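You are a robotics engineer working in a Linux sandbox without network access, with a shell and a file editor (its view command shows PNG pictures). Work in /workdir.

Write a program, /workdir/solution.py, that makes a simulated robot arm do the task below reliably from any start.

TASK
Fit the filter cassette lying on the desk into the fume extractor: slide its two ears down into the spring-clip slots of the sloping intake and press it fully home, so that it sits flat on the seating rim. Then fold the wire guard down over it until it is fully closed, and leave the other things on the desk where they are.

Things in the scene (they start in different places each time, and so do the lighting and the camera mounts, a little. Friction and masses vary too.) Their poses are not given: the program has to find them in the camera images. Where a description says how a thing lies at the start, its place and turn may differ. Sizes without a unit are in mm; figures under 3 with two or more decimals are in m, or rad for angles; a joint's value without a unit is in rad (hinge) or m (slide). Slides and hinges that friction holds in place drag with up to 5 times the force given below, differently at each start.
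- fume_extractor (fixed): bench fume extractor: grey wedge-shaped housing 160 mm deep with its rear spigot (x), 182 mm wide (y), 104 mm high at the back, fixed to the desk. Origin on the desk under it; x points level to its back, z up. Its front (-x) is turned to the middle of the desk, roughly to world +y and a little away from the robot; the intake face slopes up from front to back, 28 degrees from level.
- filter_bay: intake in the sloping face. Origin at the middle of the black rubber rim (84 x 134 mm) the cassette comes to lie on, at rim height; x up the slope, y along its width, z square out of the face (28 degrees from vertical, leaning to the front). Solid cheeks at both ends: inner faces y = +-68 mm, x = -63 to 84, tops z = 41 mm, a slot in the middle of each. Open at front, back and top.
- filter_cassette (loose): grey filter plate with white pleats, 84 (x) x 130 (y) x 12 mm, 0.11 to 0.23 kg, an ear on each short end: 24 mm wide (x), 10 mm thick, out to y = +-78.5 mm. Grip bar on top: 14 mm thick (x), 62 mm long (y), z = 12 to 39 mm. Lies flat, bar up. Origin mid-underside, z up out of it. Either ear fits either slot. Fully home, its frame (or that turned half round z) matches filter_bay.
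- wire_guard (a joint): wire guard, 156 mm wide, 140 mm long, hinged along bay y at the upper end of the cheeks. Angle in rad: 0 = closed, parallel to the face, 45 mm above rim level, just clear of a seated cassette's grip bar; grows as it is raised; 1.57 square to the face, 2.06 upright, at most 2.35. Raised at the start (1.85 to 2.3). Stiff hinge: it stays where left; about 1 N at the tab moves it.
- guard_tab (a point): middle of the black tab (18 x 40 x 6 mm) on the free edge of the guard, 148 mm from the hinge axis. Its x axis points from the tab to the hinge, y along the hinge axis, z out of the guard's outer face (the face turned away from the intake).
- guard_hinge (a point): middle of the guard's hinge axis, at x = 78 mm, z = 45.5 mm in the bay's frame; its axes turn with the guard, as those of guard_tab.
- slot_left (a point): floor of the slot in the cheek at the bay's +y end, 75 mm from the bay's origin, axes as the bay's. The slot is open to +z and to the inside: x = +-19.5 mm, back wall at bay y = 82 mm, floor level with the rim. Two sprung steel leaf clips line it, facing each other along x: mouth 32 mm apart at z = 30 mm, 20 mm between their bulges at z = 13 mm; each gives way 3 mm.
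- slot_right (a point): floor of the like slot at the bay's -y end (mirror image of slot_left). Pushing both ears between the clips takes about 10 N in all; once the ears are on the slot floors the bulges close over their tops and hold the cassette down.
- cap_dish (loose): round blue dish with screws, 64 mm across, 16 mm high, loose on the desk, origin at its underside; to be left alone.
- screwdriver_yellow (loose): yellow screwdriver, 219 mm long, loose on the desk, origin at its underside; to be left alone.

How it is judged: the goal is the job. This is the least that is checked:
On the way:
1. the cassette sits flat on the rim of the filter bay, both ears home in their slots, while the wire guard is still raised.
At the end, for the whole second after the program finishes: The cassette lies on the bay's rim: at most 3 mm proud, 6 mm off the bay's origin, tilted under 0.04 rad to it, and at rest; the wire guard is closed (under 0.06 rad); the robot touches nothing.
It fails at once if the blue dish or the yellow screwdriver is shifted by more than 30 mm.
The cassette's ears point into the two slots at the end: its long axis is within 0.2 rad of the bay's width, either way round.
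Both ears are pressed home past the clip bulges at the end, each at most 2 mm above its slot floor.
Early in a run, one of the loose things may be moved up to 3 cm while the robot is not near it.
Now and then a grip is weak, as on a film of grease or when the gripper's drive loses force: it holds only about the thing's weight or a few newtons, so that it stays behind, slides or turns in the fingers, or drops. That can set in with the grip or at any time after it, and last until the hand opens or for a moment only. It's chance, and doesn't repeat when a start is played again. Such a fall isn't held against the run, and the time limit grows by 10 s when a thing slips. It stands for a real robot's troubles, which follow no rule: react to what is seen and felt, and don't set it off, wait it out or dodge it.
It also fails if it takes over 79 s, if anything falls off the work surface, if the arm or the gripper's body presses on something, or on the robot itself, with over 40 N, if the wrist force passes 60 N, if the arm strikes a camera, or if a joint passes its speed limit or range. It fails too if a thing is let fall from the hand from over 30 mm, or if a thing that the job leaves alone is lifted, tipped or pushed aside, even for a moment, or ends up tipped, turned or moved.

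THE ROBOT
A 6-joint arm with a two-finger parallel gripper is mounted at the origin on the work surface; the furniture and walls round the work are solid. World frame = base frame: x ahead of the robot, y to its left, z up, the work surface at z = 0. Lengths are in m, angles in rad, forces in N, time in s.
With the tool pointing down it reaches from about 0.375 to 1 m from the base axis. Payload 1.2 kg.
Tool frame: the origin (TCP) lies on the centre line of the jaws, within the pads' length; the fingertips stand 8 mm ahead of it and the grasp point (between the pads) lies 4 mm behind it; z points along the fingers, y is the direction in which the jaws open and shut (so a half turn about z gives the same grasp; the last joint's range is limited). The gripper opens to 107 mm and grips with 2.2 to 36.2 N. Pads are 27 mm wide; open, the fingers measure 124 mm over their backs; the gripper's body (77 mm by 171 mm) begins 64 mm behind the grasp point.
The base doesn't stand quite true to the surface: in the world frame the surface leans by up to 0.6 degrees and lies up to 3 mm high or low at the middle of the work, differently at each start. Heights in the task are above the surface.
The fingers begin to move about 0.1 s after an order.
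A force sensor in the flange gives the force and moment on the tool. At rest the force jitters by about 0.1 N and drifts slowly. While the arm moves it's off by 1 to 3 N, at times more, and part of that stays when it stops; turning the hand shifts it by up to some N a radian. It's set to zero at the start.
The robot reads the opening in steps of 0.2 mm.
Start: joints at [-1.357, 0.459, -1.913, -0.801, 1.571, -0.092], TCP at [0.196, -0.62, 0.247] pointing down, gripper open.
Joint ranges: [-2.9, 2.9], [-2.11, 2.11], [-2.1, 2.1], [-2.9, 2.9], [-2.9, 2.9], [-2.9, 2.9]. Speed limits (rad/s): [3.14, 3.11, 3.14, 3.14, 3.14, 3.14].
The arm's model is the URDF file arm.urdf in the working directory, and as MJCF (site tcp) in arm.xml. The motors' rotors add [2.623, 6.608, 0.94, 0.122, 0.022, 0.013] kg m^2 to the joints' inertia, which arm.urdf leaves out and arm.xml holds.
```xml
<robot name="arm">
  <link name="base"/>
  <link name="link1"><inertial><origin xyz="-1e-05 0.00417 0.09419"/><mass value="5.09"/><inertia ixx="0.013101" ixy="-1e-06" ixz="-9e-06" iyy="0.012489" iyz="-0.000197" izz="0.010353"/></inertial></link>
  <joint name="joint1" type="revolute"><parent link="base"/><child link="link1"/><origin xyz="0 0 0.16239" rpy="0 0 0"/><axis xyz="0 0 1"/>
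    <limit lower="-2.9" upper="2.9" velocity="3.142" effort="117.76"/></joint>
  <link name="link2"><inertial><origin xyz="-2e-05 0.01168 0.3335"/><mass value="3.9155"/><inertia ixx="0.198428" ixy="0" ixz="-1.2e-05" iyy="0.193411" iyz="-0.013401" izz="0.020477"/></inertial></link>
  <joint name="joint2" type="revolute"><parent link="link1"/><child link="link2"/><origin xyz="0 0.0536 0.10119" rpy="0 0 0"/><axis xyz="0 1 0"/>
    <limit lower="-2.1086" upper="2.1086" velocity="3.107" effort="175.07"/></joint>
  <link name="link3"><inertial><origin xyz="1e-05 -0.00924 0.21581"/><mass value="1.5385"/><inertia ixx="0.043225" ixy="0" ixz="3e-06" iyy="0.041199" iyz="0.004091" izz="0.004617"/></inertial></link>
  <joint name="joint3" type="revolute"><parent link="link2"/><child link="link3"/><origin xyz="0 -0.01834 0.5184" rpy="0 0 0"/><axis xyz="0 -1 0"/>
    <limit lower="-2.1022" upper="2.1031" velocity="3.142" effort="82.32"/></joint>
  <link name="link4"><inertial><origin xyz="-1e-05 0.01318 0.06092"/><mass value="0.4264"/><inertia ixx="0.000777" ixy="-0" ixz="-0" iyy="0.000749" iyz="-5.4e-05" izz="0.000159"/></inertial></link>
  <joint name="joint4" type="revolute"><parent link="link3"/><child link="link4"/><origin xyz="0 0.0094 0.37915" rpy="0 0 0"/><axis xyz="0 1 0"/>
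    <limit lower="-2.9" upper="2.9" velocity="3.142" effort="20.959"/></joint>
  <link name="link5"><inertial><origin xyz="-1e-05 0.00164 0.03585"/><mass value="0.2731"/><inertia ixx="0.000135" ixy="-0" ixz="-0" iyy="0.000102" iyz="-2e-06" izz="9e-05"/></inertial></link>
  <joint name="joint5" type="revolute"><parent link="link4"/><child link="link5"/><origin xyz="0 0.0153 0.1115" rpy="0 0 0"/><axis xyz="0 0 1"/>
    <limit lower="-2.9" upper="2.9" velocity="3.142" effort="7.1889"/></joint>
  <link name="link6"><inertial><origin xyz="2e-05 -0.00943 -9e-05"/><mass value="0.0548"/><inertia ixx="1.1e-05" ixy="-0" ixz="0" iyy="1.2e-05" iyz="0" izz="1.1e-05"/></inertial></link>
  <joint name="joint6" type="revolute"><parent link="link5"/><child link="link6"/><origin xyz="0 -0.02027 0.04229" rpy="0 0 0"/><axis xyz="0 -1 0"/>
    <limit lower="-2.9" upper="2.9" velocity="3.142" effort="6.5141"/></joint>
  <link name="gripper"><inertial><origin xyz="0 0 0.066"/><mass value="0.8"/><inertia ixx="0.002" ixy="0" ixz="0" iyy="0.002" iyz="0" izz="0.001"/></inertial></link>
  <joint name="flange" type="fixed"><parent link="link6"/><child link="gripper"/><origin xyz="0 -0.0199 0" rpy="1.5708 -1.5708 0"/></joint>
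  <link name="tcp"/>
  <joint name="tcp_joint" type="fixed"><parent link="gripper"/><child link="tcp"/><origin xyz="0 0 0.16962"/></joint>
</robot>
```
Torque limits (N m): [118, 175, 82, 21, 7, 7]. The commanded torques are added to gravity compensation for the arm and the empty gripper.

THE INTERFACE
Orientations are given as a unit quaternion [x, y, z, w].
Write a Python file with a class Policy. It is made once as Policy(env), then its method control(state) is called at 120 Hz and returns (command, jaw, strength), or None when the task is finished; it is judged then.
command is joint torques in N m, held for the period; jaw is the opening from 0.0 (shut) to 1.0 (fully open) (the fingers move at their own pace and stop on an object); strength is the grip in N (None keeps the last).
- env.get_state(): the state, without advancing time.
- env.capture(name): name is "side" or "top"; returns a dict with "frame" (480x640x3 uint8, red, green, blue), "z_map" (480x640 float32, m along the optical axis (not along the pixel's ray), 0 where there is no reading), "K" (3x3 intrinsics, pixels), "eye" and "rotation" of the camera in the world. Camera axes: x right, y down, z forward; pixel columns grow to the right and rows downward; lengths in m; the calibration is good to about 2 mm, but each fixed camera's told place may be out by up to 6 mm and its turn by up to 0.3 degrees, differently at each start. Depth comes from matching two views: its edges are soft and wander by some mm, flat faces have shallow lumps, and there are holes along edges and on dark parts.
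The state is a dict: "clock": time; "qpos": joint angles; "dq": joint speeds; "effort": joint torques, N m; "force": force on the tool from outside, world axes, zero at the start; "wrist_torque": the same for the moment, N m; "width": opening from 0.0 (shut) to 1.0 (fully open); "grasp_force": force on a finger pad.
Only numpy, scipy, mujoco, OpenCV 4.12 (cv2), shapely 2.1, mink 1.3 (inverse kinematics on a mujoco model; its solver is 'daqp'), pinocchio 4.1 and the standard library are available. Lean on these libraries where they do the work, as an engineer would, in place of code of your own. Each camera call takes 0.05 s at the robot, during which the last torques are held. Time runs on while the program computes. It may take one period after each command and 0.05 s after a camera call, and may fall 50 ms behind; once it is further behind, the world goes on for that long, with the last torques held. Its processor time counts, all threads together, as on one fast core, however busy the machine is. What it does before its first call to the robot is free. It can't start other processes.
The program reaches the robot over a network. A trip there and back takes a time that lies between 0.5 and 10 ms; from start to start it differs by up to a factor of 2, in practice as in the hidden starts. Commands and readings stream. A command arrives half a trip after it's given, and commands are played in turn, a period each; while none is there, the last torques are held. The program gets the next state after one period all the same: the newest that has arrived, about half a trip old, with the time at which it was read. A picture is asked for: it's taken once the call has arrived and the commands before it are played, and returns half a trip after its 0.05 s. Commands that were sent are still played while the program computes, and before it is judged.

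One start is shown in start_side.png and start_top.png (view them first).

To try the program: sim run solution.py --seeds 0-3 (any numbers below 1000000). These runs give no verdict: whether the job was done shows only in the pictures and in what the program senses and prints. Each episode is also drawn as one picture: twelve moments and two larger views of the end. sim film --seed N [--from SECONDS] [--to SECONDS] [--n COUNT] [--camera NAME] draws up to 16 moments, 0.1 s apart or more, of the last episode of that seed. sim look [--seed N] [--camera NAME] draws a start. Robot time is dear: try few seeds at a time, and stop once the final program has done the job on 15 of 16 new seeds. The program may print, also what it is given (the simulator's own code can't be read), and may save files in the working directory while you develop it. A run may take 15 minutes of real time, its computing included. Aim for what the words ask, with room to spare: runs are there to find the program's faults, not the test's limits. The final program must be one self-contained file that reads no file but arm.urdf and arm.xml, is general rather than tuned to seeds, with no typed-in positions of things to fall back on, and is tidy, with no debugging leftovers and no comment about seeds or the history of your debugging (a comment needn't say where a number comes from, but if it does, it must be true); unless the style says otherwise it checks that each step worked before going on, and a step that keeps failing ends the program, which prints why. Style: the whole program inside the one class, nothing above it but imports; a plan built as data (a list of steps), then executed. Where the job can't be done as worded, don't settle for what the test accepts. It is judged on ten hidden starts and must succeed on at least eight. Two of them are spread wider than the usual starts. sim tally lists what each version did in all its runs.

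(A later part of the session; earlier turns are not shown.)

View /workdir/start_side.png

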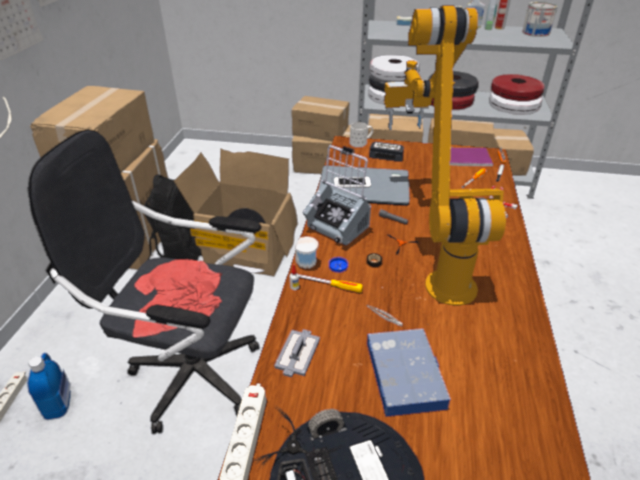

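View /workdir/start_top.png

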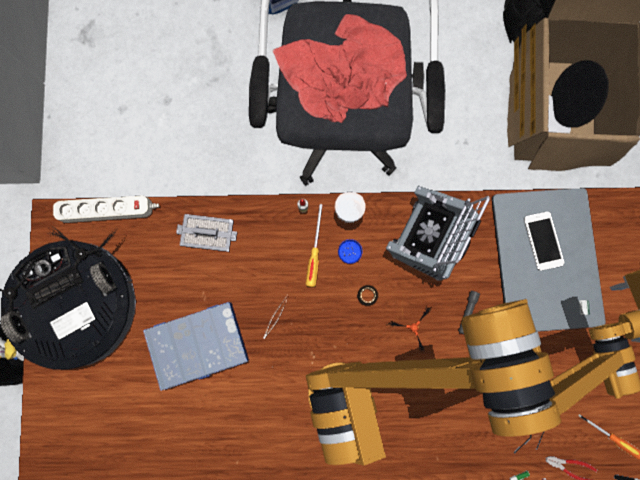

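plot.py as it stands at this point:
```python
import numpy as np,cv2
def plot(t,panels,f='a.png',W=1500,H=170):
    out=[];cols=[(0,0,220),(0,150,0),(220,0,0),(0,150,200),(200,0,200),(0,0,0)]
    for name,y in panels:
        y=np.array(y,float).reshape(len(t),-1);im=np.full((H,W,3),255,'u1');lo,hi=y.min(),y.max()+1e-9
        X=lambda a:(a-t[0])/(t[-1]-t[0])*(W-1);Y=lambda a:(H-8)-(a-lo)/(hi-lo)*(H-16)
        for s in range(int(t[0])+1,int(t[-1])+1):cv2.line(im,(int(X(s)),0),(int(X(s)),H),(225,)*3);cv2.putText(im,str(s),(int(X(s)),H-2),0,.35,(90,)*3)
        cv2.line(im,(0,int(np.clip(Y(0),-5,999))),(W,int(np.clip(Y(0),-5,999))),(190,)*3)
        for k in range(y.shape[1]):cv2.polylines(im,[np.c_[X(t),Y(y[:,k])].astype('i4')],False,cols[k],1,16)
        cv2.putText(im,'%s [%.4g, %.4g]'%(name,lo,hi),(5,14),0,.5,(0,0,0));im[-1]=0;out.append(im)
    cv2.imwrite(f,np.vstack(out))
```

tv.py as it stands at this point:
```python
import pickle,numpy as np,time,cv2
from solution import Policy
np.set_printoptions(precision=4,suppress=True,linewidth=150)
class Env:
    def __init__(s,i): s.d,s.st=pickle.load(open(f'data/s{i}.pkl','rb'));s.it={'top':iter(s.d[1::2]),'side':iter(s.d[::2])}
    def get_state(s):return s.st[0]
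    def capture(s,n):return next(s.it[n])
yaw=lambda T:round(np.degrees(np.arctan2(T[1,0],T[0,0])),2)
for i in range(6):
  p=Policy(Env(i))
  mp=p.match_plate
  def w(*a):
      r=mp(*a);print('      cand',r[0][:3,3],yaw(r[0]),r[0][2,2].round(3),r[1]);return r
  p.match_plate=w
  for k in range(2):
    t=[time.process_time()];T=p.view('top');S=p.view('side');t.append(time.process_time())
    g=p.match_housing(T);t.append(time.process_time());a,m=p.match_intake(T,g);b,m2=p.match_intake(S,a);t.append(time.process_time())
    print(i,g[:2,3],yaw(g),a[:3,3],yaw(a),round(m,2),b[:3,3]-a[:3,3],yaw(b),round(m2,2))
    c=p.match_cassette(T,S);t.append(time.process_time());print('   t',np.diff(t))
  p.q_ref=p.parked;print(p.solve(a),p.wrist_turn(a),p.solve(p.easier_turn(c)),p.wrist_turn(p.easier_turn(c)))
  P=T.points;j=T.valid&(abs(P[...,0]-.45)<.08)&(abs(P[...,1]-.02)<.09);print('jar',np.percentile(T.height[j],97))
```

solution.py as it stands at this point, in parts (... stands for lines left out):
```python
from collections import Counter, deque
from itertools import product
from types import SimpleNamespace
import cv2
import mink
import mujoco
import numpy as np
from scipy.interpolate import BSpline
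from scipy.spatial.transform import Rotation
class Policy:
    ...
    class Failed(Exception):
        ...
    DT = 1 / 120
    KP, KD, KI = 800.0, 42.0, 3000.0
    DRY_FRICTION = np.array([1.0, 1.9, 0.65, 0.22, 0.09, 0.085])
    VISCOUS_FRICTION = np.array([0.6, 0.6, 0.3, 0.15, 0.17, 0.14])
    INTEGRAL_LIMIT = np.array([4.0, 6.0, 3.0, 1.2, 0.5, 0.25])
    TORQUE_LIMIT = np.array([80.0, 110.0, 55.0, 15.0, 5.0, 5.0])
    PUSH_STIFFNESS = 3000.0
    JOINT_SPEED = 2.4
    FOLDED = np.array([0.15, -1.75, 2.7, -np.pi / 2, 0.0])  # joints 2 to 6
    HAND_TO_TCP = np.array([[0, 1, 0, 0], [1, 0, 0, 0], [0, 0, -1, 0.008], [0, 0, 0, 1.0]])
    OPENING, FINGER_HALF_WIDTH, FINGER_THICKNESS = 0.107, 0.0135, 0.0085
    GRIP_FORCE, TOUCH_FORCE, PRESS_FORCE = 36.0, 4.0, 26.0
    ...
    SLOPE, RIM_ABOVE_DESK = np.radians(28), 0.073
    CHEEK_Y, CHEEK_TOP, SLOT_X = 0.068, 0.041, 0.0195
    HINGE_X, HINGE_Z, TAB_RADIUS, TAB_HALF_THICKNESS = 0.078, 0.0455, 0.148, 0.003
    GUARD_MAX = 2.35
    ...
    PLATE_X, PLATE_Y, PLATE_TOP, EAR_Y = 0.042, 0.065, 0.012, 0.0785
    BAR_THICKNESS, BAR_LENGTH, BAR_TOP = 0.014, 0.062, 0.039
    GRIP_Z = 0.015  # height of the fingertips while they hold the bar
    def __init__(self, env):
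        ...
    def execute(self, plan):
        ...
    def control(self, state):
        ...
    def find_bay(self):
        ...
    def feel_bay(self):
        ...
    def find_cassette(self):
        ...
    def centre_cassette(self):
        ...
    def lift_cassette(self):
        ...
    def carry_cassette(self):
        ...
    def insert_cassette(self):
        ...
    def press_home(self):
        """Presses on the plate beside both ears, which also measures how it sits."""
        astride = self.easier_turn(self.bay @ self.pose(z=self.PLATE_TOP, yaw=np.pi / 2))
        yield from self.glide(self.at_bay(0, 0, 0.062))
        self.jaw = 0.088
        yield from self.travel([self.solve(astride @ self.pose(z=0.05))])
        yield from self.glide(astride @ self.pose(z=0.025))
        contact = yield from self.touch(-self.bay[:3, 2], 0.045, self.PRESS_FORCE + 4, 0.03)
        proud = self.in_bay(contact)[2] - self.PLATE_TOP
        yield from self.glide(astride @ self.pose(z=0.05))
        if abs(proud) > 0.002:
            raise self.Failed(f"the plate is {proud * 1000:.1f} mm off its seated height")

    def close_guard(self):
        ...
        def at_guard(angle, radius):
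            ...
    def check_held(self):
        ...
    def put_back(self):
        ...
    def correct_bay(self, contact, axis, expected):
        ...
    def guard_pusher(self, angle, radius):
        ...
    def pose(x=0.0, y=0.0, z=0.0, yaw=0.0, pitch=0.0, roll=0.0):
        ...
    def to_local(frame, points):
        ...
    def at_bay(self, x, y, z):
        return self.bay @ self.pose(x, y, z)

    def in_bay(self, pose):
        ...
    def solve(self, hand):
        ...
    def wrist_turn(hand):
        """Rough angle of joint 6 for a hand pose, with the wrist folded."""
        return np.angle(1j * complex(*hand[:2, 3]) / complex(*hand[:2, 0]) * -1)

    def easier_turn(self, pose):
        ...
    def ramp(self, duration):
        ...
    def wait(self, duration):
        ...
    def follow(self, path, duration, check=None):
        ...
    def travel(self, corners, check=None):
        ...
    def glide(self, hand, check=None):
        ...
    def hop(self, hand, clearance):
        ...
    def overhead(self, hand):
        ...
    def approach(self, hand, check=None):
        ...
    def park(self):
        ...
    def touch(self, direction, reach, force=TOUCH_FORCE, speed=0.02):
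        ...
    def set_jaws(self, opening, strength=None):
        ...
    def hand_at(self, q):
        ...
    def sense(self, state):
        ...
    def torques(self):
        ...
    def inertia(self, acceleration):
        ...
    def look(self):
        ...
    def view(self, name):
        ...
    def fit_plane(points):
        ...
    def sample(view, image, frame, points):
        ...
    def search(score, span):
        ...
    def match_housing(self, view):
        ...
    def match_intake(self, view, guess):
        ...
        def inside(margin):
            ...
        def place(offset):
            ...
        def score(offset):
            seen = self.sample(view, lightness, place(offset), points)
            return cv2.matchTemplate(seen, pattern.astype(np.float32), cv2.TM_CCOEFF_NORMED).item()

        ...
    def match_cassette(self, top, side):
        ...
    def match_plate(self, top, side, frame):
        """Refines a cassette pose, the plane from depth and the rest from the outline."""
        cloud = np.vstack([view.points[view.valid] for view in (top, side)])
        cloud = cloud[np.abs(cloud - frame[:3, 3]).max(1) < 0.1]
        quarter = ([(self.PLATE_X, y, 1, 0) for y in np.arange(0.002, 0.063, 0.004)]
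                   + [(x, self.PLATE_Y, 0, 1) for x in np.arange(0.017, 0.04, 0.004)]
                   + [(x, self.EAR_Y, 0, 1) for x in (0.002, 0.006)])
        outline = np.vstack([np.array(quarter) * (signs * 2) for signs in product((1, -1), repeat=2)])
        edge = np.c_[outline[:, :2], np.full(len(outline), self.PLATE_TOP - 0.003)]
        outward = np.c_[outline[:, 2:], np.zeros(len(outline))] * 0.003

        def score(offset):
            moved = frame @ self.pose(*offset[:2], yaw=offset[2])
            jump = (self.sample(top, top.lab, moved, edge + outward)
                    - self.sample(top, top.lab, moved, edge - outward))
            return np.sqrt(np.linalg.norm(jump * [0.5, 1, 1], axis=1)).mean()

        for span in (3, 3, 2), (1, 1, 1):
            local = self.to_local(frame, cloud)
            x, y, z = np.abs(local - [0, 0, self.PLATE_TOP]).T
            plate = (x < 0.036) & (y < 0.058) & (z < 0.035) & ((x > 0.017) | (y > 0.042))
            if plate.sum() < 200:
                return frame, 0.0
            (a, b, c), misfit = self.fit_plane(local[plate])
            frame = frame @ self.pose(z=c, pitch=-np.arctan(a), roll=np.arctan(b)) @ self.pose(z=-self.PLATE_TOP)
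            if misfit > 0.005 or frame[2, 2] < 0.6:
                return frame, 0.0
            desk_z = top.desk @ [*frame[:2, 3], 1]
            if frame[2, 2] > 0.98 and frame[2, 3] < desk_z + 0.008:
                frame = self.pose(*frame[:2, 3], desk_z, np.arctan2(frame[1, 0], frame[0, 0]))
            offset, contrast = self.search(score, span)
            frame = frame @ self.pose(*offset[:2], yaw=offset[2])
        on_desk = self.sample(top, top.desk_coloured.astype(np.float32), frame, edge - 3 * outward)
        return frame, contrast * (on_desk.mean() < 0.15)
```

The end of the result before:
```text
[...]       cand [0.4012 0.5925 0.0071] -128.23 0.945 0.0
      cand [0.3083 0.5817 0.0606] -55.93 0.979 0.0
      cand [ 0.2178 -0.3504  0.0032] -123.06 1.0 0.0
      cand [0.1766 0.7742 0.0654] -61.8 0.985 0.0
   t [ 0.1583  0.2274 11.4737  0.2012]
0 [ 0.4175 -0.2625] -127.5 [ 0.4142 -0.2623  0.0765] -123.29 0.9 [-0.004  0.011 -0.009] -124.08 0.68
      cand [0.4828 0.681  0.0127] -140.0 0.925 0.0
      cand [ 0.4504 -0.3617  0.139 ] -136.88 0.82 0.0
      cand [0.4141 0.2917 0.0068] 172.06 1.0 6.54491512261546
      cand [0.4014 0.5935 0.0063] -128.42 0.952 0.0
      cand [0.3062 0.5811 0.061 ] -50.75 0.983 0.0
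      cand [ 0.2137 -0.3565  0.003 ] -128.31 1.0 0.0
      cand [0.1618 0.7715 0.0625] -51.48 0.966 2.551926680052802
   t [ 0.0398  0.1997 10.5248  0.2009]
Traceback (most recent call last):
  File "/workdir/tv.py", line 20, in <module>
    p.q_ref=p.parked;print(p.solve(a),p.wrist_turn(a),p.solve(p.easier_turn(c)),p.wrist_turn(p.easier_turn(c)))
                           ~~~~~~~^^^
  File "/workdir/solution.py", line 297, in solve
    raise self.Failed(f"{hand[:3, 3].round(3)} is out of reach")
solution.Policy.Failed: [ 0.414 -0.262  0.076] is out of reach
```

```bash
cd /workdir; cat > ed.py <<'E'
def ed(*pairs,f='solution.py'):
    s=open(f).read()
    for a,b in zip(pairs[::2],pairs[1::2]):
        assert s.count(a)==1,(s.count(a),a);s=s.replace(a,b)
    open(f,'w').write(s)
E
python - <<'E'
from ed import ed
ed("return cv2.matchTemplate(seen, pattern.astype(np.float32), cv2.TM_CCOEFF_NORMED).item()","return (seen - seen.mean()) @ pattern / (len(seen) * pattern.std() * (seen.std() + 1e-6))",
"np.angle(1j * complex(*hand[:2, 3]) / complex(*hand[:2, 0]) * -1)","np.angle(1j * complex(*hand[:2, 3]) / complex(*hand[:2, 0]))",
"""        return self.bay @ self.pose(x, y, z)
""",'''        """Hand pose square to the bay, the jaws travelling along the slope."""
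        return self.easier_turn(self.bay @ self.pose(x, y, z))
''',
"self.easier_turn(self.bay @ self.pose(z=self.PLATE_TOP, yaw=np.pi / 2))","self.easier_turn(self.bay @ self.pose(yaw=np.pi / 2)) @ self.pose(z=self.PLATE_TOP)")
ed("p.solve(a),p.wrist_turn(a)","p.solve(p.easier_turn(a)),p.wrist_turn(p.easier_turn(a))","print('      cand'","r[1] and print('      cand'",f='tv.py')
E
python tv.py
```

```text
0 [ 0.4175 -0.2625] -127.5 [ 0.4142 -0.2623  0.0765] -123.49 0.89 [-0.004   0.0108 -0.0092] -124.34 0.68
      cand [0.4142 0.2916 0.0067] 172.11 1.0 6.54801969962267
   t [0.1273 0.1885 0.1671 0.1933]
0 [ 0.4175 -0.2625] -127.5 [ 0.4142 -0.2623  0.0765] -123.29 0.9 [-0.004  0.011 -0.009] -124.08 0.68
      cand [0.4141 0.2917 0.0068] 172.06 1.0 6.54491512261546
      cand [0.1618 0.7715 0.0625] -51.48 0.966 2.551926680052802
   t [0.0366 0.1894 0.1669 0.1899]
[-0.4792  0.9559 -1.5372  2.2733 -1.0849  0.1151] 0.016464352239926875 [ 0.495   1.0168 -1.5192  2.1764 -1.5708 -0.9372] -0.8185739915031989
jar 0.08483414065911736
1 [ 0.4025 -0.2025] -90.0 [ 0.3978 -0.2045  0.0706] -93.26 0.86 [ 0.0015 -0.0135 -0.0036] -92.76 0.88
      cand [ 0.4415  0.3568 -0.0012] -170.71 1.0 6.37133974239839
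   t [0.0524 0.1878 0.1676 0.0984]
1 [ 0.4025 -0.2075] -90.0 [ 0.3978 -0.2045  0.0706] -93.26 0.86 [ 0.0015 -0.013  -0.0033] -92.8 0.88
      cand [ 0.4415  0.3569 -0.0012] -170.93 1.0 6.363005798486525
   t [0.0329 0.1863 0.1624 0.1124]
[-0.3931  0.814  -1.8129  1.9119 -1.1116 -0.3768] -0.4179972242769535 [ 0.574   1.1041 -1.2986  2.3097 -1.5708 -1.155 ] -1.0491888910359481
jar 0.08185131584037295
2 [ 0.4125 -0.2525] -120.0 [ 0.405  -0.2568  0.079 ] -120.91 0.91 [ 0.0075  0.002  -0.0205] -121.46 0.72
      cand [0.176  0.7767 0.0708] -59.09 0.993 2.7245715947506426
   t [0.0479 0.1858 0.16   0.1705]
2 [ 0.4125 -0.2525] -120.0 [ 0.405  -0.2568  0.0791] -120.91 0.91 [ 0.0073  0.0028 -0.0201] -121.21 0.72
      cand [0.1761 0.7772 0.0705] -59.19 0.99 2.715620451586128
   t [0.0378 0.1822 0.1595 0.172 ]
Traceback (most recent call last):
  File "/workdir/tv.py", line 20, in <module>
    p.q_ref=p.parked;print(p.solve(p.easier_turn(a)),p.wrist_turn(p.easier_turn(a)),p.solve(p.easier_turn(c)),p.wrist_turn(p.easier_turn(c)))
                                                                                    ~~~~~~~^^^^^^^^^^^^^^^^^^
  File "/workdir/solution.py", line 298, in solve
    raise self.Failed(f"{hand[:3, 3].round(3)} is out of reach")
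solution.Policy.Failed: [0.176 0.777 0.07 ] is out of reach
```

```bash
cd /workdir; python - <<'E'
from ed import ed
ed("""        cloud = np.vstack([view.points[view.valid] for view in (top, side)])
""","""        level = [0, 0, (top.desk - side.desk) @ [*frame[:2, 3], 1]]
        cloud = np.vstack([top.points[top.valid], side.points[side.valid] + level])
""","None, 2.5","None, 3.2")
E
python tv.py | tail -n 42
cat > wrap.py <<'E'

import pickle
np.set_printoptions(precision=1,suppress=True,linewidth=170)
Base=Policy
class Policy(Base):
    def __init__(s,env):
        s.log=[];s.shots=[]
        class Env:
            get_state=env.get_state
            def capture(n):
                c=env.capture(n);s.shots.append((n,c));return c
        Base.__init__(s,Env)
    def execute(s,plan):
        def w(f):
            def g():
                s.marks.append('%s@%.1f'%(f.__name__[:6],s.state['clock']));yield from f()
            g.__name__=f.__name__;return g
        s.marks=[];m={r[0]:w(r[0]) for r in plan}
        yield from Base.execute(s,[tuple(m.get(f,f) for f in r) for r in plan])
    def touch(s,d,*a,**k):
        r=yield from Base.touch(s,d,*a,**k)
        l=s.in_bay(r);far=np.linalg.norm(l)>.15
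        s.marks.append(('C' if far else '')+str((s.to_local(s.cassette,r[:3,3]) if far else l)*1e3));return r
    def control(s,st):
        r=Base.control(s,st)
        s.log.append((st,s.q_ref,s.hand,s.jaw))
        if r is None or st['clock']>88:
            n='data/r%d.pkl'%int(s.shots[0][1]['eye'][0]*1e5)
            print(' '.join(s.marks),'end %.1f'%st['clock'],n,{k:v*1e3 for k,v in s.camera_shift.items()})
            pickle.dump(dict(log=s.log,shots=s.shots,bay=s.bay,shift=s.camera_shift),open(n,'wb'));return None
        return r
E
cat > p2.py <<'E'
import pickle,sys,numpy as np;from plot import plot
D=pickle.load(open('data/r%s.pkl'%sys.argv[1],'rb'));a,b=map(float,sys.argv[2:4]);L=[l for l in D['log'] if a<l[0]['clock']<b];B=D['bay']
g=lambda k:np.array([l[0][k] for l in L]);t=g('clock');q=np.array([l[1] for l in L]);e=np.r_[q[:1],q[:-1]]-g('qpos')
p=(np.array([l[2][:3,3] for l in L])-B[:3,3])@B[:3,:3]*1e3
plot(t,[('e',e),('q',q),('dq',g('dq')),('p',np.clip(p,-90,90)),('F bay',(g('force')-g('force')[0])@B[:3,:3]),('T',(g('wrist_torque')-g('wrist_torque')[0])@B[:3,:3]),('w,grip',np.c_[g('width')*107,g('grasp_force')])])
E
cat solution.py wrap.py > dev.py; sim run dev.py --seeds 0
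```

```text
      cand [ 0.4415  0.3569 -0.0012] -170.98 1.0 6.37005248219896
   t [0.054  0.1935 0.1704 0.1083]
1 [ 0.4025 -0.2075] -90.0 [ 0.3978 -0.2045  0.0706] -93.26 0.86 [ 0.0015 -0.013  -0.0033] -92.8 0.88
      cand [ 0.4414  0.3569 -0.0012] -170.93 1.0 6.363607648815421
   t [0.0353 0.1992 0.1754 0.1363]
[-0.3931  0.814  -1.8129  1.9119 -1.1116 -0.3768] -0.4179972242769535 [ 0.5742  1.104  -1.2987  2.3096 -1.5708 -1.1549] -1.0490303238883352
jar 0.08185131584037295
2 [ 0.4125 -0.2525] -120.0 [ 0.405  -0.2568  0.079 ] -120.91 0.91 [ 0.0075  0.002  -0.0205] -121.46 0.72
      cand [0.4182 0.297  0.0111] 154.21 1.0 6.596009195429194
      cand [0.176  0.7767 0.0708] -59.09 0.993 2.7245715947506426
   t [0.0549 0.1941 0.1734 0.2166]
2 [ 0.4125 -0.2525] -120.0 [ 0.405  -0.2568  0.0791] -120.91 0.91 [ 0.0073  0.0028 -0.0201] -121.21 0.72
      cand [0.4183 0.2968 0.0112] 154.2 1.0 6.593106998353744
      cand [0.1761 0.7772 0.0705] -59.19 0.99 2.715620451586128
   t [0.035  0.2021 0.1705 0.2004]
[-0.4773  0.9299 -1.5855  2.2301 -1.0831  0.0705] -0.02560400424807156 [ 0.5     1.017  -1.4983  2.1971 -1.5708 -0.6206] -0.5033917371087262
jar 0.08225996264038372
3 [ 0.3925 -0.2675] -105.0 [ 0.3894 -0.266   0.0734] -105.17 0.83 [-0.0005  0.0075  0.0026] -107.0 0.8
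      cand [0.4361 0.1968 0.0002] -146.47 1.0 6.6745795908268795
      cand [0.17   0.7748 0.0523] -55.81 0.983 2.769048851227993
   t [0.0471 0.1811 0.169  0.1576]
3 [ 0.3925 -0.2675] -105.0 [ 0.3892 -0.2658  0.0737] -105.17 0.83 [-0.0005  0.0071  0.0021] -107.0 0.8
      cand [0.4363 0.1966 0.0004] -146.61 1.0 6.6769658274648025
   t [0.0332 0.1808 0.1611 0.2118]
[-0.5163  0.8533 -1.7135  2.014  -1.0988 -0.2833] -0.33456897944980946 [ 0.2978  0.998  -1.6097  2.1047 -1.5708  1.2859] 1.4114679403807684
jar 0.08220546497706308
4 [ 0.4175 -0.2475] -120.0 [ 0.412  -0.2402  0.0731] -121.29 0.9 [ 0.0112  0.0003 -0.0035] -122.59 0.7
      cand [ 0.4014  0.2074 -0.0006] -57.07 1.0 7.194674700982188
   t [0.0478 0.1842 0.1617 0.1429]
4 [ 0.4125 -0.2375] -127.5 [ 0.412  -0.2402  0.073 ] -121.28 0.9 [ 0.0112  0.0005 -0.0033] -122.74 0.71
      cand [ 0.4014  0.2074 -0.0008] -57.16 1.0 7.195904612130487
   t [0.0329 0.1813 0.1583 0.1758]
[-0.4403  0.9469 -1.5799  2.2416 -1.0851  0.1196] 0.018145617427548166 [ 0.3438  0.9747 -1.6942  2.0434 -1.5708 -0.2294] -0.09626529910828359
jar 0.08288624499565074
5 [ 0.4225 -0.2025] -112.5 [ 0.4108 -0.2171  0.0669] -114.54 0.87 [0.0042 0.0045 0.0012] -116.04 0.79
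      cand [ 0.3613  0.3167 -0.0018] -118.76 1.0 6.940267124451083
   t [0.0553 0.1781 0.1553 0.1439]
5 [ 0.4225 -0.2075] -112.5 [ 0.4108 -0.2172  0.0666] -114.51 0.87 [0.0042 0.0043 0.0013] -116.0 0.79
      cand [ 0.3611  0.3167 -0.0019] -118.78 1.0 6.940007659894117
   t [0.0331 0.182  0.166  0.2018]
[-0.3953  0.9264 -1.6426  2.1606 -1.0824  0.0367] -0.05859521402760566 [ 0.5948  1.0035 -1.6037  2.1052 -1.5708  1.0972] 1.2223873988592526
jar 0.08407567029604844
seed 0: ran (36.27 s, 0.82 s of it while the program computed)
  peaks (forces smoothed over 0.04 s; joint_speed as a share of its limit): {'wrist_N': 28.82, 'joint_speed': 0.77}
  printed:
    Cassette seated and guard closed.
    find_b@0.0 feel_b@0.2 [-40.   76.   45.5] [-40.   58.5  35. ] [-6.6 62.5 35. ] find_c@11.8 centre@12.0 C[0.  0.  8.1] lift_c@17.1 carry_@19.2 insert@20.9 [-0.   0.  11.9] press_@24.0 [ 0.  -0.  11.8] close_@27.6 [-53.8   0.   48.3] end 34.9 data/r21937.pkl {'top': array([0.4, 1.7, 1.6]), 'side': array([ 4.4, -9.2, 10.5])}
seed 0 drawn, picture: /workdir/pics/film_8_0.png
1 run
```

```bash
cd /workdir; python p2.py 21937 0 20; mv a.png b.png; python p2.py 21937 19 40; sim film --seed 0 --from 20 --to 35 --n 16
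```

View /workdir/b.png

View /workdir/a.png

View /workdir/pics/film_8_0.png

```text
picture: /workdir/pics/part_0_0.png
```

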